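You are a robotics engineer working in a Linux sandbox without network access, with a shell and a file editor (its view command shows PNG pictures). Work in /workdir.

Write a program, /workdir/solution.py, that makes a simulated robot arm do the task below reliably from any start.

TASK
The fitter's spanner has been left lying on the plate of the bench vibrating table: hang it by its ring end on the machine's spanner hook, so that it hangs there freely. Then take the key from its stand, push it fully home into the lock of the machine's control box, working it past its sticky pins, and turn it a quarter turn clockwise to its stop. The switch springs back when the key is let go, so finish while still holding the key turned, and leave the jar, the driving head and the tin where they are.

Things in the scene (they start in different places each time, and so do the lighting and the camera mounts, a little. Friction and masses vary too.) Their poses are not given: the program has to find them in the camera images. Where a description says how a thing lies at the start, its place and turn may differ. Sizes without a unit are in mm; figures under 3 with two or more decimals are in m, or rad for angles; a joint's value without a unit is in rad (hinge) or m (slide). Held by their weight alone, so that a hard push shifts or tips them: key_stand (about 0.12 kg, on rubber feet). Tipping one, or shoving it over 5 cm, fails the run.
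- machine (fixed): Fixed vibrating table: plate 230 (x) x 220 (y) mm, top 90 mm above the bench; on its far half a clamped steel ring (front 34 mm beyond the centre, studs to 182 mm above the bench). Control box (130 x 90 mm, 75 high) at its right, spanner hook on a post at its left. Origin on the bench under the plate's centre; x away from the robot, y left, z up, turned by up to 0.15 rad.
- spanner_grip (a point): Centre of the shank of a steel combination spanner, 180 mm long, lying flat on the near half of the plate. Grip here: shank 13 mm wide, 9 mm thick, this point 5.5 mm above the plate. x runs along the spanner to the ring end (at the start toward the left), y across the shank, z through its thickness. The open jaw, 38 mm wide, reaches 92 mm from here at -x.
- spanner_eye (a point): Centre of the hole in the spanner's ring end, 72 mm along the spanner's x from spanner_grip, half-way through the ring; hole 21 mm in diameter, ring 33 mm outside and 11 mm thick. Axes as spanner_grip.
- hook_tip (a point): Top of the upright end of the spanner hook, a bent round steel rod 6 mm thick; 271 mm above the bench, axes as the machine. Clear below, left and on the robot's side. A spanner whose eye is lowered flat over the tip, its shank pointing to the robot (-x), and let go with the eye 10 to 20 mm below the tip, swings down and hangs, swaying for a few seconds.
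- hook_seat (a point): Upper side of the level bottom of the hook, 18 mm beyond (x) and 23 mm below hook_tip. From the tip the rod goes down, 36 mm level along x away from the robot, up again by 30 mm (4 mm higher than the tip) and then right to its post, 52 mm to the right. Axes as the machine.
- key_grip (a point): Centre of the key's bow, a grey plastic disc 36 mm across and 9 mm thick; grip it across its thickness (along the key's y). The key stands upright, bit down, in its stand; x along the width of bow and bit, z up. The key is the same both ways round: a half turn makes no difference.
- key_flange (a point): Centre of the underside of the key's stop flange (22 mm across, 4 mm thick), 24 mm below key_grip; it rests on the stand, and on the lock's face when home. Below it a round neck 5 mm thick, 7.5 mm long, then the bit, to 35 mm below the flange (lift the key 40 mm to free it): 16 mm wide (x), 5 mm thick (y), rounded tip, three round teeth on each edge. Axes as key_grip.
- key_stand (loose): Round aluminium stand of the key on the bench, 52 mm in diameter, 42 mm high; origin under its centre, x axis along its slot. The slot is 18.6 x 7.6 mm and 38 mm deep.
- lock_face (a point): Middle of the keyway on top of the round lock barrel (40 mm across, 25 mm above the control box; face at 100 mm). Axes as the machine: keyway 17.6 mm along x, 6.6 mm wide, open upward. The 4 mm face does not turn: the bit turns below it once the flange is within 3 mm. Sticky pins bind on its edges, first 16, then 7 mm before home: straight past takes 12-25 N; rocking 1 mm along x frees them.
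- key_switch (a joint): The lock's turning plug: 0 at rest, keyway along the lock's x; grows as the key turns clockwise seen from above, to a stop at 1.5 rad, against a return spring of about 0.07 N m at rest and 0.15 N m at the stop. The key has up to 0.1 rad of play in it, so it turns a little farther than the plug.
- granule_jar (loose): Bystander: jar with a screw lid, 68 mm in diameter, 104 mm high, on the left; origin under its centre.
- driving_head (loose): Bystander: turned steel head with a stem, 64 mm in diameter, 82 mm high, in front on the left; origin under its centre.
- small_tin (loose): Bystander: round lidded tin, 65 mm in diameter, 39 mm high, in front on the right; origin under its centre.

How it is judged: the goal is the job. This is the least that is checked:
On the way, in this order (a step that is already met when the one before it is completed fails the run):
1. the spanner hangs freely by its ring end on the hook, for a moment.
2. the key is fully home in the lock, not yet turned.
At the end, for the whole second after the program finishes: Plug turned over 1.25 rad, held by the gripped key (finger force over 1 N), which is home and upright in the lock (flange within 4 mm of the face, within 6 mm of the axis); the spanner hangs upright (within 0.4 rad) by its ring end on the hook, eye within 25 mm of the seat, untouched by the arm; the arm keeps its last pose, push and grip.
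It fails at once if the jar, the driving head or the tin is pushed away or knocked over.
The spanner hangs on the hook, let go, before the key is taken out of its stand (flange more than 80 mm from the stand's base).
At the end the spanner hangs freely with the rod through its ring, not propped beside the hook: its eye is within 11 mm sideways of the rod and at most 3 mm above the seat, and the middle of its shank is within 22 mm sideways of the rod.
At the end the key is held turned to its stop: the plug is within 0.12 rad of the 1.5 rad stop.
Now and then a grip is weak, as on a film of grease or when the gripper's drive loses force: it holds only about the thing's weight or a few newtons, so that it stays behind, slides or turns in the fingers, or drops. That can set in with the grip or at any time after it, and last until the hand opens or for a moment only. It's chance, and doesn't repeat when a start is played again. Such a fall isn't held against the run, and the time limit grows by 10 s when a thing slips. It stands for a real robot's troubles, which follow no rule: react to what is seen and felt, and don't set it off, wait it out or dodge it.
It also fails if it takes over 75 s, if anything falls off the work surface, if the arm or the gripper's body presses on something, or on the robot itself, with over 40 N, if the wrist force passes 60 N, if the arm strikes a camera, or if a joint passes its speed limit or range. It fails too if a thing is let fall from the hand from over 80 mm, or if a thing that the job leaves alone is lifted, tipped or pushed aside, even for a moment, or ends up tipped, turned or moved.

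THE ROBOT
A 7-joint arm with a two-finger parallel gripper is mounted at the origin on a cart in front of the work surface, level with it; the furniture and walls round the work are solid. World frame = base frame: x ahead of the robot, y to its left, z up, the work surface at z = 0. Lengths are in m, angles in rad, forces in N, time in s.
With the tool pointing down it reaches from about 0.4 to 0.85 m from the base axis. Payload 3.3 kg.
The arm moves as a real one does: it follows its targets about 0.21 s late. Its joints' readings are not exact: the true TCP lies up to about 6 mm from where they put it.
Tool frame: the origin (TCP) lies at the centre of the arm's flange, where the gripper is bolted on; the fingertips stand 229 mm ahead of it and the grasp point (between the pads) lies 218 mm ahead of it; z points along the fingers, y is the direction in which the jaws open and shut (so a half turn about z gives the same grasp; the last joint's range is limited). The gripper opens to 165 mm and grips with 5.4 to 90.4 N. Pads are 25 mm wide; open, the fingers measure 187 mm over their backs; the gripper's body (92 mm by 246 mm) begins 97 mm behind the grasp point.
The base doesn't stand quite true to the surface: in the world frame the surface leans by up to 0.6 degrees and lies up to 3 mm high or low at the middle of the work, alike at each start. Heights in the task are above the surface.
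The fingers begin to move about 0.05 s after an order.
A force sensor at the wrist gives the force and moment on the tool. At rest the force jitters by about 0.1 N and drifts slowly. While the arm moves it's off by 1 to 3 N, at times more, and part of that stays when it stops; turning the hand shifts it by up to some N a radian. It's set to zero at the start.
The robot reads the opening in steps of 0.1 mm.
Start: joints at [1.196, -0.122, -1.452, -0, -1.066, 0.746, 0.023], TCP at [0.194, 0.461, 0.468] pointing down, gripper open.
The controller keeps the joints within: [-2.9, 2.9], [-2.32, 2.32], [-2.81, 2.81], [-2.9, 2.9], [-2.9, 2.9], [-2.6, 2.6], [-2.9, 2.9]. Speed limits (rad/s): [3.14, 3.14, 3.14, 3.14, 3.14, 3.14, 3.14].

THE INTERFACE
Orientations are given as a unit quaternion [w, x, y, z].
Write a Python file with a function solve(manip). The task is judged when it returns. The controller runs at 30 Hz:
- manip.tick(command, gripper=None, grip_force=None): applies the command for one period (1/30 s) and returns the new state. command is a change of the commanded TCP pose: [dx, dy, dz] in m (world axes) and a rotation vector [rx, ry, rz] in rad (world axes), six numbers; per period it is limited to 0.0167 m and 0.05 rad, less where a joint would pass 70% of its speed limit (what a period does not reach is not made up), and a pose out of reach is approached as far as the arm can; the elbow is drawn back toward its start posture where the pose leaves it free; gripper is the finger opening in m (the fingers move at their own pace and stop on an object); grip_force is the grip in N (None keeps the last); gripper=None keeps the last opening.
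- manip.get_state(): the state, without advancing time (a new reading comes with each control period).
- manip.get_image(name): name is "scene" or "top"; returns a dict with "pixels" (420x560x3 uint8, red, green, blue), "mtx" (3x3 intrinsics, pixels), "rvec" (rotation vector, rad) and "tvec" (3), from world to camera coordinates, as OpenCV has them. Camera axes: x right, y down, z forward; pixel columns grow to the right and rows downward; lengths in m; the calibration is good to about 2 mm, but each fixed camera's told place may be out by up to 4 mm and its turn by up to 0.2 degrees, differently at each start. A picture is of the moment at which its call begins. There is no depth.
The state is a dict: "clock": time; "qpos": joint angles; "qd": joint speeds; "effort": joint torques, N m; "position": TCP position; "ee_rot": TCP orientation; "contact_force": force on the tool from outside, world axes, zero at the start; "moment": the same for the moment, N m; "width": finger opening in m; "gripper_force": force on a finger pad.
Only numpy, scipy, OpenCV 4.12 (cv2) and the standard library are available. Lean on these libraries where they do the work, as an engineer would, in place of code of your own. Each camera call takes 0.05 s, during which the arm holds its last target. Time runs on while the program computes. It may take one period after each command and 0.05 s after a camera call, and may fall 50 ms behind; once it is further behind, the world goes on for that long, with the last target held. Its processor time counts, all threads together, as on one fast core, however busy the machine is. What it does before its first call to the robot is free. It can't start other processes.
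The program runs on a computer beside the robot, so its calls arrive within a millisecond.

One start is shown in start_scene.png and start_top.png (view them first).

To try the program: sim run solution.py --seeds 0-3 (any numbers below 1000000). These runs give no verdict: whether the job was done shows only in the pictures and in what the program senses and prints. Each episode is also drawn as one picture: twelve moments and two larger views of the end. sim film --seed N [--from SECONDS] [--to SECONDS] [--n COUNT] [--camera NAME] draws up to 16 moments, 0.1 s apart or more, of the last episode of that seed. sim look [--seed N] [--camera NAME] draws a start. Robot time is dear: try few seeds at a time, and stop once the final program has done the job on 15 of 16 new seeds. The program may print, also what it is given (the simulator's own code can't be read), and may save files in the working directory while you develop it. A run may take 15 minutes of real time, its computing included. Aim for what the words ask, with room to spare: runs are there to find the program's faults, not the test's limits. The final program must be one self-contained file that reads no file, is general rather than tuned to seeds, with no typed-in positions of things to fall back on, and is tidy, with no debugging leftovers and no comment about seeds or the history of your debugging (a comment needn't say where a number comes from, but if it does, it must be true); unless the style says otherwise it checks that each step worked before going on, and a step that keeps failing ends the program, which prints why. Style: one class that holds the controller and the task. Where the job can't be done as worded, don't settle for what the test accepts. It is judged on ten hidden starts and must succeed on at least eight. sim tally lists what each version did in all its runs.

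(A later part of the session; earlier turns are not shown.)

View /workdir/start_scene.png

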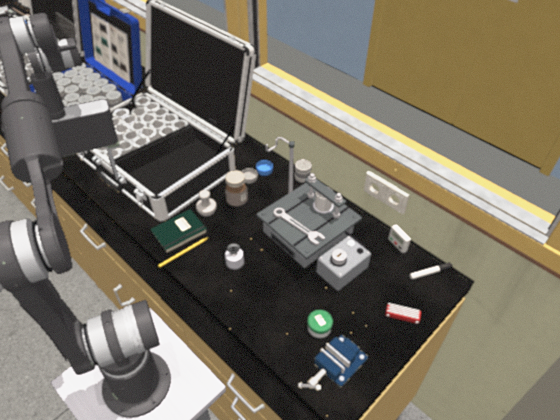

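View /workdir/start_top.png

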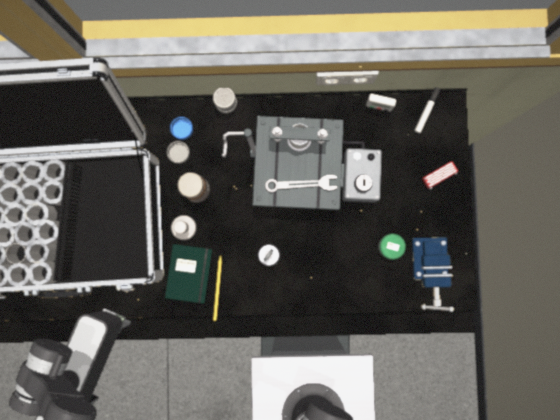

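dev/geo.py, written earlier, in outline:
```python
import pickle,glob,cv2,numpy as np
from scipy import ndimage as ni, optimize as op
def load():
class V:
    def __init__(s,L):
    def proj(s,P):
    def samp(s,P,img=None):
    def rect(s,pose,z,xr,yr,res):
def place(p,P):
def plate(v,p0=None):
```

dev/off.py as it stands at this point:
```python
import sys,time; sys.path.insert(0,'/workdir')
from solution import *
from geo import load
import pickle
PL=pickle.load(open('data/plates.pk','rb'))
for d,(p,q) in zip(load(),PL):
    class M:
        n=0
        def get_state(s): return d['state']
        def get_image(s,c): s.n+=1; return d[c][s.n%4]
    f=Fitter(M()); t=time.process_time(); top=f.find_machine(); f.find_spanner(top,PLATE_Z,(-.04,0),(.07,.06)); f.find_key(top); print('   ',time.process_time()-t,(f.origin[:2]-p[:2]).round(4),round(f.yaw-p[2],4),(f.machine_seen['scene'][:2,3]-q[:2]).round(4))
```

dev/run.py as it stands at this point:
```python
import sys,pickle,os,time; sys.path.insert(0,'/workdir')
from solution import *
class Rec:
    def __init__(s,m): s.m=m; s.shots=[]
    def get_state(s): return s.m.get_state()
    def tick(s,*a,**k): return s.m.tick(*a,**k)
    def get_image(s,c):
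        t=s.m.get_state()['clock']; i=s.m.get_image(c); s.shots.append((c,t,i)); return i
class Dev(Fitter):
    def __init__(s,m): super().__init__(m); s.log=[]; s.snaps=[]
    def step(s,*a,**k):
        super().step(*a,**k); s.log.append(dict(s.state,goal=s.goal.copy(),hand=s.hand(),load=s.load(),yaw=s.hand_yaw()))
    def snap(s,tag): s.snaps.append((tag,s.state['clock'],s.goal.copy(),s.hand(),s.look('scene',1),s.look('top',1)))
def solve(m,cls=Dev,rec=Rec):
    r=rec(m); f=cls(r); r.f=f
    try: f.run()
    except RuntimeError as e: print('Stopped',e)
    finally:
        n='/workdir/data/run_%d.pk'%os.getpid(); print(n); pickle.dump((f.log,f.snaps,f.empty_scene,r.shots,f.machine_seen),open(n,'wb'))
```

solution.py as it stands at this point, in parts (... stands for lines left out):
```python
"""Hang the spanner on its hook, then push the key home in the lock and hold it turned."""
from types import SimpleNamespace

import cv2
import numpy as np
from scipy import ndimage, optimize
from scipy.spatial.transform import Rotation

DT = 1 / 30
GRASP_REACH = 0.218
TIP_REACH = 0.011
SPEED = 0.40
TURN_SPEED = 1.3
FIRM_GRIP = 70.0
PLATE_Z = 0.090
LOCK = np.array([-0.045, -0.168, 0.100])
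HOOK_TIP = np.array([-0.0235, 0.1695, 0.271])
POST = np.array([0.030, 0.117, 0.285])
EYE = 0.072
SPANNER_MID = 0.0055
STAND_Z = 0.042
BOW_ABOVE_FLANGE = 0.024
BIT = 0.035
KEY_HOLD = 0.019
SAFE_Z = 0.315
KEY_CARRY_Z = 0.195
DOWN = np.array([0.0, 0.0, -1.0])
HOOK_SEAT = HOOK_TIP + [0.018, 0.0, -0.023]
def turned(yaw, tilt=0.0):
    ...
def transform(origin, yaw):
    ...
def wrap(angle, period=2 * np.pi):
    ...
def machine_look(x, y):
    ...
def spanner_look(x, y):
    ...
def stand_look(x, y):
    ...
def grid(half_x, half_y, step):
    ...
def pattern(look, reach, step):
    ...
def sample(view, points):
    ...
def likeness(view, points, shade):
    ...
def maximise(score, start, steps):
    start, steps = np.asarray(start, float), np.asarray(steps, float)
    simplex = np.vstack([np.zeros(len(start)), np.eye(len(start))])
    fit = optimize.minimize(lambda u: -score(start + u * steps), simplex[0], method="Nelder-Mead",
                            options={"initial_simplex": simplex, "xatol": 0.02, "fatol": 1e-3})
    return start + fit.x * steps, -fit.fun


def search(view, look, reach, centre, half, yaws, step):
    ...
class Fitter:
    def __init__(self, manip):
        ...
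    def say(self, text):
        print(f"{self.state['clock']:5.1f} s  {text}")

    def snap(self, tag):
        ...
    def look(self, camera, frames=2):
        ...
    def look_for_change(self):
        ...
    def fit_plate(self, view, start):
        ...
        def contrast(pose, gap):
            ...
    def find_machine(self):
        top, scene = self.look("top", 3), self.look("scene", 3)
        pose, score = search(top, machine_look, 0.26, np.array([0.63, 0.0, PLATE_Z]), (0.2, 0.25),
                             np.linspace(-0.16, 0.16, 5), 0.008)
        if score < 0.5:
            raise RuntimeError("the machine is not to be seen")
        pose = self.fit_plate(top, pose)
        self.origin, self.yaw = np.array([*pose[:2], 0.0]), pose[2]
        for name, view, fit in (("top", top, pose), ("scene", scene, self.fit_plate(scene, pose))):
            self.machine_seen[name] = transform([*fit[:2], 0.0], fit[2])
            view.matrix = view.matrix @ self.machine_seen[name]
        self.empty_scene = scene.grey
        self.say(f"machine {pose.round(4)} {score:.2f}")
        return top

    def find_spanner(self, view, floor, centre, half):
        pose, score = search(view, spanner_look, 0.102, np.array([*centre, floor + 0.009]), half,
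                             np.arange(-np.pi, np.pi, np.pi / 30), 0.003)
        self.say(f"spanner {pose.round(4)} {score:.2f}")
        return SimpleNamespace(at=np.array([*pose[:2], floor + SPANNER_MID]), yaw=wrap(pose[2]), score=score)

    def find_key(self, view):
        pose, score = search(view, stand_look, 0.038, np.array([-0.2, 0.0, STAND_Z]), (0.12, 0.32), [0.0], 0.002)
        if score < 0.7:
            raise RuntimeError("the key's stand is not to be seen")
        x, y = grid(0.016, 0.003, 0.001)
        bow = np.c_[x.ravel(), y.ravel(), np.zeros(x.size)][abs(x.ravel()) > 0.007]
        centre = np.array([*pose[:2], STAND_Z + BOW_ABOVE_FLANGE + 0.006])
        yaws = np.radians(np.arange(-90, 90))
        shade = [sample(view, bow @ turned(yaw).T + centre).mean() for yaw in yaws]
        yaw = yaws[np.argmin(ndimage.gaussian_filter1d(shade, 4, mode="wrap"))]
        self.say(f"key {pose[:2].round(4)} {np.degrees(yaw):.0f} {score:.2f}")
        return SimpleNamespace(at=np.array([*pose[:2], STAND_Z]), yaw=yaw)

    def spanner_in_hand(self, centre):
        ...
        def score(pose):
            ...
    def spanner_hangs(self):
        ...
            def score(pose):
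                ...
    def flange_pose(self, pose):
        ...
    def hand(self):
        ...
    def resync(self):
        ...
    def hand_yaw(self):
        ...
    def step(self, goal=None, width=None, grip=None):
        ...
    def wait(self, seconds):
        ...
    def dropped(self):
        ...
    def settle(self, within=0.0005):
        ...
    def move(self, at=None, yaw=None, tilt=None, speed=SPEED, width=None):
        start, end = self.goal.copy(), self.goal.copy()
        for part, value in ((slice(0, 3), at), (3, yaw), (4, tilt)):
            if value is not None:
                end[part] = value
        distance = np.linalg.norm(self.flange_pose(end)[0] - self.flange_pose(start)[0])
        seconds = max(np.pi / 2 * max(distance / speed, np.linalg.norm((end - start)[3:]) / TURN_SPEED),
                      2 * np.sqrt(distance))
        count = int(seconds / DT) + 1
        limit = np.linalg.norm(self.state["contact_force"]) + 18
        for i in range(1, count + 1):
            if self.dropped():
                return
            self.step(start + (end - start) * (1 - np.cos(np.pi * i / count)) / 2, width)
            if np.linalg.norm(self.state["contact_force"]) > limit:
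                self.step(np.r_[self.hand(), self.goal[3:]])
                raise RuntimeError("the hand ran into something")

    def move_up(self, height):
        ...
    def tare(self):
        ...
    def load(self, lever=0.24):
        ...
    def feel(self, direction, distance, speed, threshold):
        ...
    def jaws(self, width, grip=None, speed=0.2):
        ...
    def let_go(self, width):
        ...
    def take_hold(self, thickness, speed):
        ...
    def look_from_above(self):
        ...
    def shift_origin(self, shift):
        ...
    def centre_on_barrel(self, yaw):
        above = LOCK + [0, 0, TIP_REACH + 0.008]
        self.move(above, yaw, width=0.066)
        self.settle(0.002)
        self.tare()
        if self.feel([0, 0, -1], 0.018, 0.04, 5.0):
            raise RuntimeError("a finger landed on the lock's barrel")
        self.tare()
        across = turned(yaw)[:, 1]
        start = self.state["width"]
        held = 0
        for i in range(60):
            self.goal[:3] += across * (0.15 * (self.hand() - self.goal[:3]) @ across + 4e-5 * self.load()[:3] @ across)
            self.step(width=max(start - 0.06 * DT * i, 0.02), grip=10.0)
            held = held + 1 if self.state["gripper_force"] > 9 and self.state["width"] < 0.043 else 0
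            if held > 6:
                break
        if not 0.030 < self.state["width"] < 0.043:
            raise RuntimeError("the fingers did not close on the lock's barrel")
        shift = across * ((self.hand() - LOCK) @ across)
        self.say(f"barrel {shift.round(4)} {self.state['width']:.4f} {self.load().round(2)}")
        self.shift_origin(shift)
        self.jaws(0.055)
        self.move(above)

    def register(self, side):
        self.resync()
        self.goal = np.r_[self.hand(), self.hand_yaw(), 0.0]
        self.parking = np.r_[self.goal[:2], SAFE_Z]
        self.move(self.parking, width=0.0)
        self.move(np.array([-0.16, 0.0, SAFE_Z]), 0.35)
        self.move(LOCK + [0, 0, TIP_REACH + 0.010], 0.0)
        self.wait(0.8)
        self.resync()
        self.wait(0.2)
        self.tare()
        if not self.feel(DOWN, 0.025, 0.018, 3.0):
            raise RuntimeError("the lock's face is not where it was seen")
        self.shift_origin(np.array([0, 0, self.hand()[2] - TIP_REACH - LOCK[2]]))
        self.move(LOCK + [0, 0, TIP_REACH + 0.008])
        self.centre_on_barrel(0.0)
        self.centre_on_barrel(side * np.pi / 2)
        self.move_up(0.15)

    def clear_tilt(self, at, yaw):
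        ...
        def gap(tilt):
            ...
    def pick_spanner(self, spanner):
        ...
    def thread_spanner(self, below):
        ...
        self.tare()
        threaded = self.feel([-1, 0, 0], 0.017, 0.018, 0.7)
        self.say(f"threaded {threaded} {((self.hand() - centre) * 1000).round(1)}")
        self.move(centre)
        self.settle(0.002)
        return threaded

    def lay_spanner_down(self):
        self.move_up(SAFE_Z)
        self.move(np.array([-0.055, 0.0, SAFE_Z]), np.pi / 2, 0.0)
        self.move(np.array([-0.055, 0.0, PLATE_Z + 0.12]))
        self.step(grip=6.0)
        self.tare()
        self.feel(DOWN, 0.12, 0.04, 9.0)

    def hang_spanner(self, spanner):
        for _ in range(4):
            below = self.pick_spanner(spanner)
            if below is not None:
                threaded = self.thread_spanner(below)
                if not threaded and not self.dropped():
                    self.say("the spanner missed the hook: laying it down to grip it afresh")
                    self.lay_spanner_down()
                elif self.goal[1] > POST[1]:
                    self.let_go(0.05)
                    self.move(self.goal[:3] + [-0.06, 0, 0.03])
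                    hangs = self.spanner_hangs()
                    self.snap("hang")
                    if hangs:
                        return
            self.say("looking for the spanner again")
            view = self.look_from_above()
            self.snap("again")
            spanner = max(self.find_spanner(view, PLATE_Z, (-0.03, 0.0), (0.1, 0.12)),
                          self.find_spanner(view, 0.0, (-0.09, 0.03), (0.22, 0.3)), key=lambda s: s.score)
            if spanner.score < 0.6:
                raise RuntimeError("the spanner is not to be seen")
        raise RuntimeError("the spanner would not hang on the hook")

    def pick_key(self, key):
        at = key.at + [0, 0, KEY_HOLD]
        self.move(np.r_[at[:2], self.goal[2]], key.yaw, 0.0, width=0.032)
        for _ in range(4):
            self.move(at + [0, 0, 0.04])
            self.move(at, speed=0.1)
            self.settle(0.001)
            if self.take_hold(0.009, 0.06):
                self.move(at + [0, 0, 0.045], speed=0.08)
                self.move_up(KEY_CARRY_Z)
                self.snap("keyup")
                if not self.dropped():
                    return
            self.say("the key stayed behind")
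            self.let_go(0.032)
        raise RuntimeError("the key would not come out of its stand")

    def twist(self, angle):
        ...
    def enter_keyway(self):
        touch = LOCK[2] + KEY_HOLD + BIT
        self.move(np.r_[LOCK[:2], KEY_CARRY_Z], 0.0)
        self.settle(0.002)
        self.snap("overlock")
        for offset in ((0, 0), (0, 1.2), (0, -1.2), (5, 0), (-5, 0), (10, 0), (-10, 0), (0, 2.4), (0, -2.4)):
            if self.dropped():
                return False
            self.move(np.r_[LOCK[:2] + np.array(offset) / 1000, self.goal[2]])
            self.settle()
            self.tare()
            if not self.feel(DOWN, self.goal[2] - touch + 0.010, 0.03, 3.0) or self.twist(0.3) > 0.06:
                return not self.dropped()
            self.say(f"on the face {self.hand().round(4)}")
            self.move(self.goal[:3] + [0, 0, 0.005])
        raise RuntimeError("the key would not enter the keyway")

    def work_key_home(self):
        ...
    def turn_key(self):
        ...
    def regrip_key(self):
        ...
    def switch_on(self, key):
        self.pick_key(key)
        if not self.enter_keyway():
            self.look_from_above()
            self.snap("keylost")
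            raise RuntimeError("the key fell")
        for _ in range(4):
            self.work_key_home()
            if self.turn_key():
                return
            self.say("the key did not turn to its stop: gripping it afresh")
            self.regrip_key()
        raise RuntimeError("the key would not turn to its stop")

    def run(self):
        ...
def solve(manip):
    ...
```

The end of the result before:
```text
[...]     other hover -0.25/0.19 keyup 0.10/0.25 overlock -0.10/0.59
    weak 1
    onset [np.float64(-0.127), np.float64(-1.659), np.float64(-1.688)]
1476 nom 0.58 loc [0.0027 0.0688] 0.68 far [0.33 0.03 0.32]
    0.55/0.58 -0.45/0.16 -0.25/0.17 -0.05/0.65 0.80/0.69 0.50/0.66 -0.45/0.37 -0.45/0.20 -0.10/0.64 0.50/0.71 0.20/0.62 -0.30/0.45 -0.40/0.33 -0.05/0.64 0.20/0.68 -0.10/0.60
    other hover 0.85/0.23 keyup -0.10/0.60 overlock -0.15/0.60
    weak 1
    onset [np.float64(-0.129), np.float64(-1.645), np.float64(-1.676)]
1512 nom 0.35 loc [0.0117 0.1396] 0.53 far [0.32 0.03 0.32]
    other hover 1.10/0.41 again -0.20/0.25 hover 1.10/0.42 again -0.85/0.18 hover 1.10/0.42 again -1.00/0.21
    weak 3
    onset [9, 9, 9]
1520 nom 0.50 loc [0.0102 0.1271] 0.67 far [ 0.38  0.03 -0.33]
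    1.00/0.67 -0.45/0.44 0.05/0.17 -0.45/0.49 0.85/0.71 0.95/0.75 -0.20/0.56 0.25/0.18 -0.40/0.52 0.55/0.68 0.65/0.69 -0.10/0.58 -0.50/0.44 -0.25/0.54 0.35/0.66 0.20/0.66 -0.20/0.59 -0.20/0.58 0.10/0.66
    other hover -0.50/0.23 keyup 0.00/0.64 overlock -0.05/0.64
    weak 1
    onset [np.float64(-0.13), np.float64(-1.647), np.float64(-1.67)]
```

```bash
cd /workdir; cp solution.py dev/v2s.py; cat > solution.py <<'E'
"""Hang the spanner on its hook, then push the key home in the lock and hold it turned.

The cameras find the machine, and the spanner and the key relative to it. The fingers then feel
for the lock's barrel, which ties the machine's frame to the arm's own readings and so cancels
the cameras' and the joints' offsets. Points are in the machine's frame unless said otherwise;
a hand pose is [x, y, z, yaw, tilt] of the grasp point, tilt being about the jaws' axis.
"""
from itertools import product
from types import SimpleNamespace

import cv2
import numpy as np
from scipy import ndimage, optimize
from scipy.spatial.transform import Rotation

# Robot
DT = 1 / 30
GRASP_REACH = 0.218  # flange to grasp point
TIP_REACH = 0.011  # grasp point to fingertips
HALF_PAD = 0.0125
LOAD_LEVER = 0.25  # wrist sensor to where the hand's load is touched, roughly
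SPEED, TURN_SPEED = 0.40, 1.3
FIRM_GRIP, LIGHT_GRIP = 70.0, 6.0
BUMP_FORCE = 18.0
DOWN = np.array([0.0, 0.0, -1.0])

# The machine's build, in its own frame
PLATE_HALF = np.array([0.115, 0.110])
PLATE_Z = 0.090
LOCK = np.array([-0.045, -0.168, 0.100])
HOOK_TIP = np.array([-0.0235, 0.1695, 0.271])
HOOK_SEAT = HOOK_TIP + [0.018, 0.0, -0.023]
MACHINE_BOXES = np.array([  # lowest and highest corner
    [[-0.115, -0.110, 0.0], [0.115, 0.110, 0.090]],  # plate
    [[-0.090, -0.213, 0.0], [0.040, -0.110, 0.100]],  # control box with the lock
    [[0.034, -0.075, 0.0], [0.105, 0.075, 0.182]],  # clamped ring
    [[0.021, 0.108, 0.0], [0.039, 0.175, 0.285]],  # post and its arm
    [[-0.027, 0.166, 0.0], [0.030, 0.173, 0.278]],  # hook
])
SAFE_Z = 0.315  # the fingertips pass over the whole machine
LOW_PASS_Z = 0.150  # they pass over plate, lock and bystanders, under the hook

# Spanner
EYE = 0.072
SHANK_Z = 0.0055
SHANK_WIDTH = 0.014
SPANNER_OPENING = 0.032

# Key
STAND_Z = 0.042
BOW_Z = 0.024  # heights on the key are from the flange's underside
KEY_HOLD = 0.019
FLANGE_THICKNESS = 0.004
BIT = 0.035
BOW_THICKNESS = 0.009
KEY_OPENING = 0.032
HOME_Z = LOCK[2] + KEY_HOLD
KEY_CARRY_Z = HOME_Z + BIT + 0.028
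STOP_TORQUE = 0.35


def turned(yaw, tilt=0.0):
    return Rotation.from_euler("ZY", [yaw, tilt]).as_matrix()


def wrap(angle):
    return (angle + np.pi) % (2 * np.pi) - np.pi


def lattice(*axes):
    return np.stack(np.meshgrid(*axes, indexing="ij"), -1).reshape(-1, len(axes))


# A "look" gives a thing's brightness at (x, y) in its own frame; NaN where anything may be.

def machine_look(x, y):
    plate = (abs(x) < PLATE_HALF[0]) & (abs(y) < PLATE_HALF[1])
    box = (abs(x + 0.025) < 0.065) & (abs(y - LOCK[1]) < 0.045)
    return np.where((abs(x) < 0.14) & (y < 0.135) & (y > -0.235), plate | box, np.nan)


def spanner_look(x, y):
    from_eye = np.hypot(x - EYE, y)
    jaw = (np.hypot((x + 0.076) / 0.026, y / 0.020) < 1) & (x > -0.092)
    steel = ((abs(y) < 0.008) & (abs(x) < 0.060)) | (from_eye < 0.0165) | jaw
    steel &= (from_eye > 0.0105) & ~((x < -0.073) & (abs(y) < 0.0085))
    groove = (abs(y) < 0.002) & (abs(x + 0.008) < 0.036)
    near = (abs(x) < 0.098) & (abs(y) < np.where(abs(x) > 0.05, 0.025, 0.016))
    return np.where(near, steel - 0.6 * groove, np.nan)


def hanging_look(x, y):
    """The silhouette of the spanner's shank and jaw, seen at a slant."""
    outside = np.minimum(np.hypot(np.maximum(abs(x) - 0.07, 0), y) - 0.010, np.hypot(x + 0.073, y) - 0.021)
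    return np.where((outside < 0.012) & (x < 0.04), outside < 0, np.nan)


def stand_look(x, y):
    radius = np.hypot(x, y)
    return np.where(radius < 0.036, (radius < 0.026) - 0.5 * (radius < 0.010), np.nan)


def grid(half_x, half_y, step):
    nx, ny = int(half_x / step), int(half_y / step)
    return np.meshgrid(np.arange(-nx, nx + 1) * step, np.arange(-ny, ny + 1) * step, indexing="ij")


def pattern(look, reach, step):
    """A look as points in its plane, and their brightness."""
    x, y = grid(reach, reach, step)
    shade = look(x, y)
    keep = np.isfinite(shade)
    return np.c_[x[keep], y[keep], np.zeros(keep.sum())], shade[keep]


def sample(view, points):
    pixel = points @ view.matrix[:, :3].T + view.matrix[:, 3]
    rows, columns = pixel[..., 1] / pixel[..., 2], pixel[..., 0] / pixel[..., 2]
    return ndimage.map_coordinates(view.grey, [rows, columns], order=1, mode="nearest")


def likeness(view, points, shade):
    """Correlation of the picture at the points with the brightness expected there."""
    seen = sample(view, points)
    return np.corrcoef(seen, shade)[0, 1] if seen.std() > 0.5 else 0.0


def maximise(score, start, steps):
    start, steps = np.asarray(start, float), np.asarray(steps, float)
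    simplex = np.vstack([np.zeros(len(start)), np.eye(len(start))])
    fit = optimize.minimize(lambda u: -score(start + u * steps), simplex[0], method="Nelder-Mead",
                            options={"initial_simplex": simplex, "xatol": 0.02, "fatol": 1e-3})
    return start + fit.x * steps, -fit.fun


def search(view, look, reach, centre, half, yaws, step):
    """Best [x, y, yaw] of a look within centre +- half on the level plane through centre, and its likeness."""
    x, y = grid(half[0] + reach, half[1] + reach, step)
    plan = sample(view, np.stack([x, y, 0 * x], -1) + centre).astype(np.float32)
    u, v = grid(reach, reach, step)
    matches = []
    for yaw in yaws:
        shade = look(u * np.cos(yaw) + v * np.sin(yaw), v * np.cos(yaw) - u * np.sin(yaw))
        scores = cv2.matchTemplate(plan, np.nan_to_num(shade).astype(np.float32), cv2.TM_CCOEFF_NORMED,
                                   mask=np.isfinite(shade).astype(np.uint8))
        _, score, _, (j, i) = cv2.minMaxLoc(np.nan_to_num(scores, posinf=0.0))
        at = (i + len(u) // 2, j + len(u) // 2)
        matches.append((score, [x[at] + centre[0], y[at] + centre[1], yaw]))
    points, shade = pattern(look, reach, 0.6 * step)
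    return maximise(lambda pose: likeness(view, points @ turned(pose[2]).T + [*pose[:2], centre[2]], shade),
                    max(matches)[1], [step, step, 0.04])


def fit_plate(view, pose):
    """Refine the machine's [x, y, yaw] on the edges of its plate."""
    side = lattice([-1, 1], np.linspace(-0.9, 0.9, 40))
    edge = np.vstack([side, side[:, ::-1]])
    edge, outward = (np.c_[part, np.zeros(len(part))] for part in (edge * PLATE_HALF, np.trunc(edge)))

    def shade(points, pose):
        return sample(view, points @ turned(pose[2]).T + [*pose[:2], PLATE_Z])

    def contrast(pose, gap):
        inner, outer = (np.minimum(shade(edge + way * gap * outward, pose), ceiling) for way in (-1, 1))
        return np.mean(inner - outer)

    ceiling = 1.1 * np.median(shade(0.8 * edge, pose))
    for gap in (0.007, 0.0025):
        pose, _ = maximise(lambda pose: contrast(pose, gap), pose, [0.003, 0.003, 0.02])
    return pose


class Fitter:
    """The controller and the task. A step that cannot be done raises RuntimeError."""

    def __init__(self, manip):
        self.manip = manip
        self.state = manip.get_state()
        self.origin, self.yaw = np.zeros(3), 0.0  # the machine's frame in the arm's readings
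        self.machine_seen = {}  # the same frame as each camera sees it
        self.first_scene = None
        self.spanner = self.key = None
        self.goal = self.sent = self.parking = None
        self.zero = np.zeros(6)
        self.carrying = False

    def say(self, text):
        print(f"{self.state['clock']:5.1f} s  {text}")

    # ---------------------------------------------------------------- seeing

    def look(self, camera, frames):
        shots = [self.manip.get_image(camera) for _ in range(frames)]
        shot = shots[0]
        matrix = shot["mtx"] @ np.c_[cv2.Rodrigues(np.asarray(shot["rvec"], float))[0], np.ravel(shot["tvec"])]
        colour = np.mean([each["pixels"] for each in shots], 0, dtype=np.float32)
        return SimpleNamespace(colour=colour, grey=cv2.cvtColor(colour, cv2.COLOR_RGB2GRAY),
                               matrix=matrix @ self.machine_seen.get(camera, np.eye(4)))

    def survey(self):
        top, self.first_scene = self.look("top", 3), self.look("scene", 3)
        pose, score = search(top, machine_look, 0.26, [0.625, 0.0, PLATE_Z], (0.225, 0.25),
                             np.linspace(-0.16, 0.16, 5), 0.008)
        if score < 0.5:
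            raise RuntimeError("the machine is not to be seen")
        for camera, view in (("scene", self.first_scene), ("top", top)):
            pose = fit_plate(view, pose)
            self.machine_seen[camera] = np.block([[turned(pose[2]), np.c_[[*pose[:2], 0.0]]], [np.eye(4)[3]]])
            view.matrix = view.matrix @ self.machine_seen[camera]
        self.origin, self.yaw = np.r_[pose[:2], 0.0], pose[2]
        self.find_spanner(top)
        self.find_key(top)

    def find_spanner(self, view):
        """The spanner lies on the plate, or on the bench if it has been dropped."""
        found = []
        for floor, middle, half in ((PLATE_Z, (-0.03, 0.0), (0.09, 0.11)), (0.0, (-0.09, 0.03), (0.22, 0.30))):
            pose, score = search(view, spanner_look, 0.102, [*middle, floor + 0.009], half,
                                 np.arange(-np.pi, np.pi, np.pi / 30), 0.003)
            if np.all(abs(pose[:2]) < PLATE_HALF) == (floor > 0):
                found.append(SimpleNamespace(at=np.r_[pose[:2], floor], yaw=wrap(pose[2]), score=score))
                if score > 0.8:
                    break
        self.spanner = max(found, key=lambda each: each.score, default=None)
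        if self.spanner is None or self.spanner.score < 0.55:
            raise RuntimeError("the spanner is not to be seen")

    def find_key(self, view):
        """The stand is a bright disc, and the key's bow the darkest bar across it."""
        pose, score = search(view, stand_look, 0.038, [-0.2, 0.0, STAND_Z], (0.12, 0.32), [0.0], 0.002)
        if score < 0.6:
            raise RuntimeError("the key's stand is not to be seen")
        half_bar = lattice(np.linspace(0.008, 0.016, 9), np.linspace(-0.003, 0.003, 7), [0.0])
        bar, centre = np.vstack([half_bar, -half_bar]), np.r_[pose[:2], STAND_Z + BOW_Z + 0.006]
        yaws = np.radians(np.arange(-90, 90))
        shade = [sample(view, bar @ turned(yaw).T + centre).mean() for yaw in yaws]
        yaw = yaws[np.argmin(ndimage.gaussian_filter1d(shade, 4, mode="wrap"))]
        self.key = SimpleNamespace(at=np.r_[pose[:2], STAND_Z], yaw=yaw)

    def spanner_hangs(self):
        """Watch the hook until the spanner hangs there with little sway; False if it does not."""
        points, shade = pattern(hanging_look, 0.11, 0.003)
        points = points - [EYE + 0.007, 0.0, 0.0]
        poses = [(sway, points @ turned(0.0, sway - np.pi / 2).T + HOOK_SEAT + [along, 0.0, 0.0])
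                 for sway, along in product(np.arange(-1.0, 1.01, 0.05), (-0.015, -0.005, 0.005))]
        calm = unseen = 0
        for _ in range(40):
            view = self.look("scene", 1)
            view.grey = np.clip(abs(view.colour - self.first_scene.colour).mean(2), 6, 25)
            score, sway = max((likeness(view, placed, shade), sway) for sway, placed in poses)
            calm = calm + 1 if score > 0.42 and abs(sway) < 0.36 else 0
            unseen = 0 if score > 0.42 else unseen + 1
            if calm == 3 or unseen == 5:
                break
            self.wait(0.1)
        return calm == 3

    # ---------------------------------------------------------------- sensing

    def attitude(self):
        return Rotation.from_quat(self.state["ee_rot"], scalar_first=True)

    def hand(self):
        grasp_point = self.state["position"] + self.attitude().apply([0, 0, GRASP_REACH])
        return (grasp_point - self.origin) @ turned(self.yaw)

    def hand_yaw(self):
        ahead = self.attitude().apply([-1, 0, 0])
        return wrap(np.arctan2(ahead[1], ahead[0]) - self.yaw)

    def wrench(self):
        return np.r_[self.state["contact_force"], self.state["moment"]]

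    def tare(self):
        readings = []
        for _ in range(4):
            self.step()
            readings.append(self.wrench())
        self.zero = np.mean(readings, 0)

    def load(self):
        """[Fx, Fy, Fz, Mz] since the last tare. Fx and Fy come from the moments, which are quieter."""
        force, moment = (self.wrench() - self.zero).reshape(2, 3) @ turned(self.yaw)
        return np.array([-moment[1] / LOAD_LEVER, moment[0] / LOAD_LEVER, force[2], moment[2]])

    def dropped(self):
        return self.carrying and self.state["width"] < 0.004

    def holds(self, thickness):
        return abs(self.state["width"] - thickness) < 0.003 and self.state["gripper_force"] > 0.8 * FIRM_GRIP

    # ---------------------------------------------------------------- moving

    def flange_pose(self, pose):
        attitude = Rotation.from_euler("ZY", [self.yaw + pose[3], np.pi + pose[4]])
        return self.origin + turned(self.yaw) @ pose[:3] - attitude.apply([0, 0, GRASP_REACH]), attitude

    def resync(self):
        """Commands are increments: with the arm free and at rest, take its reading as their sum."""
        self.sent = self.state["position"], self.attitude()

    def step(self, goal=None, width=None, grip=None):
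        if goal is not None:
            self.goal = np.array(goal, float)
        position, attitude = self.flange_pose(self.goal)
        shift, turn = position - self.sent[0], (attitude * self.sent[1].inv()).as_rotvec()
        share = 1 / max(1.0, np.linalg.norm(shift) / 0.0165, np.linalg.norm(turn) / 0.049)
        self.sent = self.sent[0] + share * shift, Rotation.from_rotvec(share * turn) * self.sent[1]
        self.state = self.manip.tick(share * np.r_[shift, turn], gripper=width, grip_force=grip)

    def wait(self, seconds):
        for _ in range(round(seconds / DT)):
            self.step()

    def settle(self, within):
        for _ in range(24):
            self.step()
            if np.linalg.norm(self.hand() - self.goal[:3]) < within or self.dropped():
                break

    def move(self, at=None, yaw=None, tilt=None, speed=SPEED, width=None):
        """A smooth straight move, given up if what is carried drops."""
        start, end = self.goal.copy(), self.goal.copy()
        for part, value in ((slice(0, 3), at), (3, yaw), (4, tilt)):
            if value is not None:
                end[part] = value
        distance = np.linalg.norm(self.flange_pose(end)[0] - self.flange_pose(start)[0])
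        angle = np.linalg.norm((end - start)[3:])
        seconds = max(np.pi / 2 * distance / speed, np.pi / 2 * angle / TURN_SPEED, 2 * np.sqrt(distance))
        limit = np.linalg.norm(self.state["contact_force"]) + BUMP_FORCE
        for phase in np.linspace(0, np.pi, int(seconds / DT) + 2)[1:]:
            if self.dropped():
                return
            self.step(start + (end - start) * (1 - np.cos(phase)) / 2, width)
            if np.linalg.norm(self.state["contact_force"]) > limit:
                self.goal[:3] = self.hand()
                self.wait(0.3)
                raise RuntimeError("the hand ran into something")

    def move_up(self, height):
        if self.goal[2] < height:
            self.move(np.r_[self.goal[:2], height])

    def feel(self, direction, distance, speed, threshold):
        """Advance until something pushes back; False if nothing does within the distance."""
        direction = np.asarray(direction, float) / np.linalg.norm(direction)
        end = self.goal[:3] + direction * distance
        for _ in range(int(distance / speed / DT) + 8):
            left = (end - self.goal[:3]) @ direction
            self.step(self.goal + np.r_[direction * min(speed * DT, left), 0, 0])
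            if -self.load()[:3] @ direction > threshold:
                self.goal[:3] += direction * ((self.hand() - self.goal[:3]) @ direction)
                return True
            if self.dropped():
                break
        return False

    def jaws(self, width, speed, grip=None):
        start = self.state["width"]
        for opening in np.linspace(start, width, int(abs(width - start) / speed / DT) + 2)[1:]:
            self.step(width=opening, grip=grip)
        for i in range(20):
            before = self.state["width"]
            self.step()
            if i > 2 and abs(self.state["width"] - before) < 0.0002:
                break

    def let_go(self, width):
        self.carrying = False
        self.jaws(width, 0.2)

    def take_hold(self, thickness, opening):
        """Close on a thing, once more if the grip is not right; on failure the hand is left open."""
        for _ in range(2):
            self.jaws(0.0, 0.07, FIRM_GRIP)
            self.carrying = self.holds(thickness)
            if self.carrying:
                break
            self.let_go(opening)
        return self.carrying

    # ---------------------------------------------------------------- tying the machine to the arm

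    def shift_origin(self, shift):
        self.origin = self.origin + turned(self.yaw) @ shift
        self.goal[:3] -= shift

    def centre_on_barrel(self, yaw):
        """Close lightly on the lock's barrel and let it draw the hand onto its middle."""
        above = LOCK + [0, 0, TIP_REACH + 0.008]
        self.move(above, yaw, width=0.066)
        self.settle(0.002)
        self.tare()
        if self.feel(DOWN, 0.018, 0.04, 5.0):
            raise RuntimeError("a finger landed on the lock's barrel")
        self.tare()
        across, held = turned(yaw)[:, 1], 0
        for i in range(60):
            drawn = 0.15 * (self.hand() - self.goal[:3]) + 4e-5 * self.load()[:3]
            self.goal[:3] += across * (drawn @ across)
            self.step(width=max(0.066 - 0.06 * DT * i, 0.02), grip=10.0)
            held = held + 1 if self.state["gripper_force"] > 3 and 0.030 < self.state["width"] < 0.041 else 0
            if held > 8:
                break
        else:
            raise RuntimeError("the fingers did not close on the lock's barrel")
        self.shift_origin(across * ((self.hand() - LOCK) @ across))
        self.let_go(0.055)
        self.move(above)

    def register(self):
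        self.resync()
        self.goal = np.r_[self.hand(), self.hand_yaw(), 0.0]
        self.parking = np.r_[self.goal[:2], SAFE_Z]
        self.move(self.parking, width=0.0)
        self.move([-0.16, 0.0, SAFE_Z], self.goal[3] / 4)
        self.move(LOCK + [0, 0, TIP_REACH + 0.010], 0.0)
        self.wait(0.8)
        self.resync()
        self.wait(0.2)
        self.tare()
        if not self.feel(DOWN, 0.025, 0.018, 3.0):
            raise RuntimeError("the lock's face is not where it was seen")
        self.shift_origin(np.array([0.0, 0.0, self.hand()[2] - TIP_REACH - LOCK[2]]))
        self.move_up(LOCK[2] + TIP_REACH + 0.008)
        self.centre_on_barrel(0.0)
        self.centre_on_barrel(np.copysign(np.pi / 2, self.spanner.yaw))
        self.move_up(LOW_PASS_Z)

    # ---------------------------------------------------------------- the spanner

    def plan_spanner_grip(self):
        """The grip nearest to upright and mid-shank that keeps the hand clear of the machine and the key."""
        spanner = self.spanner
        key_box = [self.key.at + [-0.026, -0.026, -STAND_Z], self.key.at + [0.026, 0.026, BOW_Z + 0.018]]
        boxes = np.vstack([MACHINE_BOXES, [key_box]])
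        boxes = boxes[boxes[:, 1, 2] > spanner.at[2]]
        fingers = lattice([-HALF_PAD, 0, HALF_PAD], np.linspace(-0.027, 0.027, 5), np.linspace(-0.01, 0.09, 5))
        body = lattice(np.linspace(-0.046, 0.046, 8), np.linspace(-0.123, 0.123, 18), [0.097, 0.16, GRASP_REACH])
        hand = np.vstack([fingers, body])
        grips = []
        for along, tilt in product(np.linspace(-0.03, 0.03, 5), np.linspace(-0.3, 0.3, 13)):
            height = TIP_REACH * np.cos(tilt) + HALF_PAD * abs(np.sin(tilt)) + 0.0008
            at = spanner.at + turned(spanner.yaw) @ [along, 0.0, height]
            points = (hand @ turned(spanner.yaw, tilt).T + at)[:, None]
            gap = np.linalg.norm(points - np.clip(points, boxes[:, 0], boxes[:, 1]), axis=2).min()
            grips.append(SimpleNamespace(at=at, along=along, tilt=tilt, above_shank=height - SHANK_Z, gap=gap))
        grip = max(grips, key=lambda each: min(each.gap, 0.012) - 0.002 * abs(each.tilt) - 0.05 * abs(each.along))
        if grip.gap < 0.001:
            raise RuntimeError("the spanner lies where the hand cannot get at it")
        return grip

    def pick_spanner(self, grip):
        # Beyond the last joint's range, the closing jaws turn the spanner the rest of the way.
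        bearing = np.arctan2(*(self.origin + turned(self.yaw) @ grip.at)[1::-1]) - self.yaw
        yaw = bearing + np.clip(wrap(self.spanner.yaw - bearing), -2.8, 2.8)
        self.move(np.r_[grip.at[:2], self.goal[2]], yaw, grip.tilt, width=SPANNER_OPENING)
        self.move(grip.at + [0, 0, 0.014])
        self.settle(0.002)
        self.tare()
        self.feel(DOWN, 0.024, 0.022, 3.0)
        self.move(np.r_[grip.at[:2], self.hand()[2] + 0.0008])
        if not self.take_hold(SHANK_WIDTH, SPANNER_OPENING):
            return False
        if grip.at[2] < PLATE_Z and grip.at[1] > 0:  # it may lie under the hook
            self.move_up(LOW_PASS_Z)
            self.move(np.r_[min(self.goal[0], HOOK_TIP[0] - 0.125), self.goal[1:3]])
        self.move_up(HOOK_TIP[2] + 0.032)
        return not self.dropped()

    def thread_spanner(self, grip):
        """Lower the eye over the tip onto the hook's bottom, and tug to feel that the rod is through it."""
        self.move(HOOK_TIP + [grip.along - EYE, 0, 0.032], 0.0)
        self.settle(0.0015)
        self.tare()
        if not self.feel(DOWN, 0.075 - grip.above_shank, 0.03, 2.0):
            return False
        threaded_at = self.hand() + [0, 0, 0.004]
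        self.move(threaded_at)
        self.settle(0.001)
        self.tare()
        threaded = self.feel([-1, 0, 0], 0.017, 0.02, 0.7)
        self.move(threaded_at)
        self.settle(0.002)
        return threaded and not self.dropped()

    def lay_spanner_down(self):
        """Put it back on the plate, gripped so lightly that it swings level as it lands."""
        self.move_up(SAFE_Z)
        self.move([-0.055, 0.0, SAFE_Z], np.pi / 2, 0.0)
        self.move([-0.055, 0.0, PLATE_Z + 0.12])
        self.settle(0.005)
        self.step(grip=LIGHT_GRIP)
        self.tare()
        for way in (0, 1, -1, -1, 1, 0):  # a steep spanner jams until its foot is dragged the right way
            if self.dropped() or self.hand()[2] < PLATE_Z + TIP_REACH + 0.012:
                break
            left = self.goal[2] - PLATE_Z - TIP_REACH - 0.006
            self.feel([0, way, -0.5], 0.018 if way else left, 0.04, 4.0)

    def hang_spanner(self):
        for _ in range(4):
            grip = self.plan_spanner_grip()
            if self.pick_spanner(grip) and self.thread_spanner(grip):
                self.let_go(0.05)
                self.move(self.goal[:3] + [-0.06, 0, 0.03])
                if self.spanner_hangs():
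                    return
            elif self.carrying and not self.dropped():
                self.say("the spanner has shifted in the fingers: laying it down")
                self.lay_spanner_down()
            self.say("the spanner is not seen on the hook: standing back to look")
            self.let_go(SPANNER_OPENING)
            self.move_up(SAFE_Z)
            self.move(self.parking, 0.0, 0.0)
            if self.spanner_hangs():
                return
            view = self.look("top", 2)
            self.find_spanner(view)
            self.find_key(view)
        raise RuntimeError("the spanner would not hang on the hook")

    # ---------------------------------------------------------------- the key

    def pick_key(self):
        at = self.key.at + [0, 0, KEY_HOLD]
        self.move(np.r_[at[:2], self.goal[2]], self.key.yaw, 0.0, width=KEY_OPENING)
        for _ in range(4):
            self.move(at + [0, 0, 0.04])
            self.move(at, speed=0.1)
            self.settle(0.001)
            if not self.take_hold(BOW_THICKNESS, KEY_OPENING):
                raise RuntimeError("the key is not to be had in its stand")
            self.move(at + [0, 0, 0.045], speed=0.08)
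            self.move_up(KEY_CARRY_Z)
            if not self.dropped():
                return
            self.say("the key slipped out over its stand: gripping it afresh")
            self.let_go(KEY_OPENING)
        raise RuntimeError("the key would not come out of its stand")

    def resists_twist(self):
        """A bit in the keyway does; one standing on the lock's face does not."""
        self.move(yaw=-0.22)
        self.wait(0.3)
        torque = self.load()[3]
        self.move(yaw=0.0)
        return torque > 0.06

    def enter_keyway(self):
        """Lower the bit into the keyway, trying beside it if it lands on the face. False if the key drops."""
        self.move(np.r_[LOCK[:2], KEY_CARRY_Z], 0.0)
        for offset in ((0, 0), (0, 1.2), (0, -1.2), (7, 0), (-7, 0), (14, 0), (-14, 0), (0, 2.4), (0, -2.4)):
            self.move(np.r_[LOCK[:2] + np.array(offset) / 1000, self.goal[2]])
            self.settle(0.0006)
            self.tare()
            touched = self.feel(DOWN, self.goal[2] - (HOME_Z + BIT - 0.010), 0.03, 2.5)
            if self.dropped():
                return False
            if not touched or self.resists_twist():
                return True
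            self.say("the key landed on the lock's face")
            self.move_up(self.goal[2] + 0.005)
        raise RuntimeError("the key would not enter the keyway")

    def work_key_home(self):
        """Press lightly and rock from one end of the keyway to the other, harder the longer it sticks.

        The wrist is soft sideways, so the target swings some 10 mm for the key to move 1 mm.
        False if the grip weakens on the way.
        """
        centre, lowest = self.goal[:2].copy(), self.hand()[2]
        rock, way, lead, stuck = 0.0, -1, 0.002, 0.0
        while stuck < 5:
            hand, load = self.hand(), self.load()
            if self.dropped() or (not self.holds(BOW_THICKNESS) and hand[2] < HOME_Z + 0.018):
                return False
            stuck += DT
            if hand[2] < lowest - 0.001:
                lowest, stuck = hand[2], 0.0
            near_home = hand[2] < HOME_Z + 0.004
            if near_home and stuck > 0.4 and load[2] > 5:
                break
            if near_home or load[2] < 2.5:
                rock *= 0.87
            else:
                if way * load[0] < -3.8 or way * rock > 0.016:
                    way = -way
                rock += way * 0.04 * DT
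            push = 7 + 5 * max(stuck - 1.5, 0)
            lead = np.clip(lead + 2e-5 * (push - load[2]), 0.0003, 0.003 + 0.001 * stuck)
            centre += [0.03 * (hand[0] - centre[0]), 3e-5 * np.clip(load[1], -8, 8)]
            self.step([centre[0] + rock, centre[1], hand[2] - lead, 0.0, 0.0])
        self.move(self.hand() + 0.001 * DOWN)
        self.wait(0.3)
        return True

    def turn_key(self):
        """Turn about the lock's axis until the stop is felt, and check that the key is held against it."""
        offset = np.r_[self.hand()[:2] - LOCK[:2], 0.0]
        axis, yaw = LOCK[:2].copy(), 0.0
        while yaw > -1.9 and self.load()[3] < STOP_TORQUE and abs(self.state["width"] - BOW_THICKNESS) < 0.003:
            yaw -= DT * (0.9 if yaw > -1.55 else 0.25)
            axis += 3e-5 * np.clip(self.load()[:2], -8, 8)
            self.step([*(axis + (turned(yaw) @ offset)[:2]), self.goal[2], yaw, 0.0])
        self.goal[3] = self.hand_yaw() - 0.035
        self.wait(0.6)
        return self.hand_yaw() < -1.55 and self.load()[3] > 0.8 * STOP_TORQUE and self.holds(BOW_THICKNESS)

    def regrip_key(self):
        """Let go of the key in the lock, feel for its flange with the fingertips and grip it again."""
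        self.carrying = False
        self.move(np.r_[self.hand()[:2], self.hand()[2] + 0.001], 0.0)
        self.settle(0.001)
        self.let_go(0.017)
        self.move(np.r_[LOCK[:2], self.goal[2] + 0.003])
        self.settle(0.001)
        self.tare()
        self.feel(DOWN, self.goal[2] - LOCK[2] - TIP_REACH, 0.02, 2.5)
        self.move(np.r_[LOCK[:2], self.hand()[2] + KEY_HOLD - TIP_REACH - FLANGE_THICKNESS])
        self.settle(0.001)
        self.tare()
        if not self.take_hold(BOW_THICKNESS, 0.017):
            raise RuntimeError("the key is not to be had in the lock")

    def switch_on(self):
        self.pick_key()
        if not self.enter_keyway():
            if np.linalg.norm(self.hand()[:2] - LOCK[:2]) > 0.01:
                raise RuntimeError("the key fell on its way to the lock")
            self.say("the key slipped out over the lock: feeling for it there")
            self.regrip_key()
        for _ in range(4):
            if self.work_key_home() and self.turn_key():
                return
            self.say("the key is not held at its stop: gripping it afresh")
            self.regrip_key()
        raise RuntimeError("the key would not turn to its stop")

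    def run(self):
        self.survey()
        self.register()
        self.hang_spanner()
        self.say("the spanner hangs on the hook")
        self.switch_on()
        self.say(f"the key is held at its stop, turned by {-self.hand_yaw():.2f} rad with {self.load()[3]:.2f} N m")


def solve(manip):
    fitter = Fitter(manip)
    try:
        fitter.run()
    except RuntimeError as reason:
        fitter.say(f"stopped: {reason}")
E
cat > dev/off.py <<'E'
import sys,time; sys.path.insert(0,'/workdir')
from solution import *
from geo import load
import pickle
PL=pickle.load(open('data/plates.pk','rb'))
for d,(p,q) in zip(load(),PL):
    class M:
        n=0
        def get_state(s): return d['state']
        def get_image(s,c): s.n+=1; return d[c][s.n%4]
    f=Fitter(M()); t=time.process_time(); f.survey(); g=f.plan_spanner_grip(); print(round(time.process_time()-t,2),(f.origin[:2]-p[:2]).round(4),round(f.yaw-p[2],4),(f.machine_seen['scene'][:2,3]-q[:2]).round(4),f.spanner.at.round(3),round(f.spanner.yaw,2),round(f.spanner.score,2),f.key.at.round(3),round(f.key.yaw,2),g.along,round(g.tilt,2),round(g.gap,3))
E
python3 dev/off.py
cat > dev/run.py <<'E'
import sys,pickle,os,time; sys.path.insert(0,'/workdir')
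from solution import *
class Rec:
    def __init__(s,m): s.m=m; s.shots=[]
    def get_state(s): return s.m.get_state()
    def tick(s,*a,**k): return s.m.tick(*a,**k)
    def get_image(s,c):
        t=s.m.get_state()['clock']; i=s.m.get_image(c); s.shots.append((c,t,i)); return i
class Dev(Fitter):
    def __init__(s,m): super().__init__(m); s.log=[]; s.stage=''
    def step(s,*a,**k):
        super().step(*a,**k); s.log.append(dict(s.state,goal=s.goal.copy(),hand=s.hand(),load=s.load(),yaw=s.hand_yaw(),stage=s.stage,carry=s.carrying))
def traced(n):
    def g(s,*a,**k):
        old=s.stage; s.stage=n; s.t0=s.state['clock']; r=getattr(Fitter,n)(s,*a,**k); s.stage=old
        if n=='find_spanner': s.say(f'  {s.spanner}')
        else: s.say(f'  {n} {r if not hasattr(r,"tilt") else (r.along,round(r.tilt,2),round(r.gap,3))} {(s.hand()*1e3).round(1)} load {s.load().round(1)}')
        return r
    return g
for n in 'find_spanner plan_spanner_grip pick_spanner thread_spanner lay_spanner_down spanner_hangs pick_key enter_keyway work_key_home turn_key regrip_key'.split(): setattr(Dev,n,traced(n))
def solve(m,cls=Dev,rec=Rec):
    r=rec(m); f=cls(r); r.f=f
    try: f.run()
    except RuntimeError as e: print('Stopped',e)
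    finally:
        w=[l for l in f.log if l['carry'] and l['gripper_force']<60 and l['width']>.004 and l['stage']!='lay_spanner_down']
        if w: print('WEAK',round(w[0]['clock'],1),round(w[-1]['clock'],1),len(w),round(w[len(w)//2]['gripper_force']),w[0]['stage'])
        n='/workdir/data/run_%d.pk'%os.getpid(); print(n); pickle.dump((f.log,[],None,r.shots,f.machine_seen),open(n,'wb'))
E
```

```text
0.41 [-0.      0.0001] -0.0003 [ 0.0005 -0.0002] [-0.048  0.011  0.09 ] 1.67 0.89 [-0.164 -0.11   0.042] 0.28 0.0 0.0 0.017
0.37 [-0. -0.] -0.0004 [ 0.0003 -0.    ] [-0.039  0.009  0.09 ] 1.47 0.89 [-0.175  0.187  0.042] -0.09 0.0 0.0 0.017
0.39 [0.0001 0.0001] -0.0002 [ 0.0004 -0.    ] [-0.045  0.003  0.09 ] 2.19 0.85 [-0.201 -0.044  0.042] 0.3 -0.015 -0.05 0.012
0.39 [-0.0001 -0.0001] -0.0003 [ 0.0001 -0.0001] [-0.059 -0.009  0.09 ] 1.3 0.9 [-0.174  0.005  0.042] -0.05 0.0 0.0 0.017
0.37 [-0. -0.] 0.0008 [ 0.0003 -0.    ] [-0.055 -0.007  0.09 ] -1.93 0.9 [-0.214  0.077  0.042] 0.05 0.0 0.0 0.017
0.35 [-0.0001  0.    ] -0.0006 [0.0003 0.    ] [-0.045  0.005  0.09 ] -1.85 0.89 [-0.184  0.107  0.042] -0.58 0.0 0.0 0.017
0.35 [-0.     -0.0001] -0.0006 [-0.0001 -0.    ] [-0.063 -0.002  0.09 ] 1.34 0.9 [-0.177  0.038  0.042] -0.05 0.0 0.0 0.017
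0.36 [0. 0.] -0.0005 [ 0.0004 -0.0001] [-0.055  0.009  0.09 ] 1.26 0.89 [-0.214  0.055  0.042] 0.12 0.0 0.0 0.017
0.38 [-0.  0.] -0.0007 [ 0.0001 -0.    ] [-0.035 -0.     0.09 ] -1.73 0.89 [-0.197 -0.071  0.042] 0.31 0.0 0.0 0.017
0.39 [-0. -0.] -0.0 [0.0003 0.0001] [-0.064 -0.004  0.09 ] 1.25 0.9 [-0.165  0.034  0.042] -0.65 0.0 0.0 0.017
0.41 [ 0.     -0.0001] -0.0001 [0.0006 0.    ] [-0.079  0.011  0.09 ] 1.49 0.91 [-0.221 -0.074  0.042] 0.75 0.0 0.0 0.017
0.39 [0.     0.0001] -0.0013 [-0.0001  0.0001] [-0.06   0.014  0.09 ] 1.8 0.89 [-0.157 -0.133  0.042] -0.44 0.0 0.0 0.017
0.36 [-0.     -0.0002] 0.0005 [0.0001 0.0001] [-0.066  0.008  0.09 ] 1.85 0.9 [-0.174 -0.053  0.042] -0.99 0.0 0.0 0.017
0.36 [ 0.0001 -0.0001] -0.0003 [ 0.0002 -0.0002] [-0.05  -0.003  0.09 ] 1.48 0.89 [-0.218  0.054  0.042] -0.33 0.0 0.0 0.017
```

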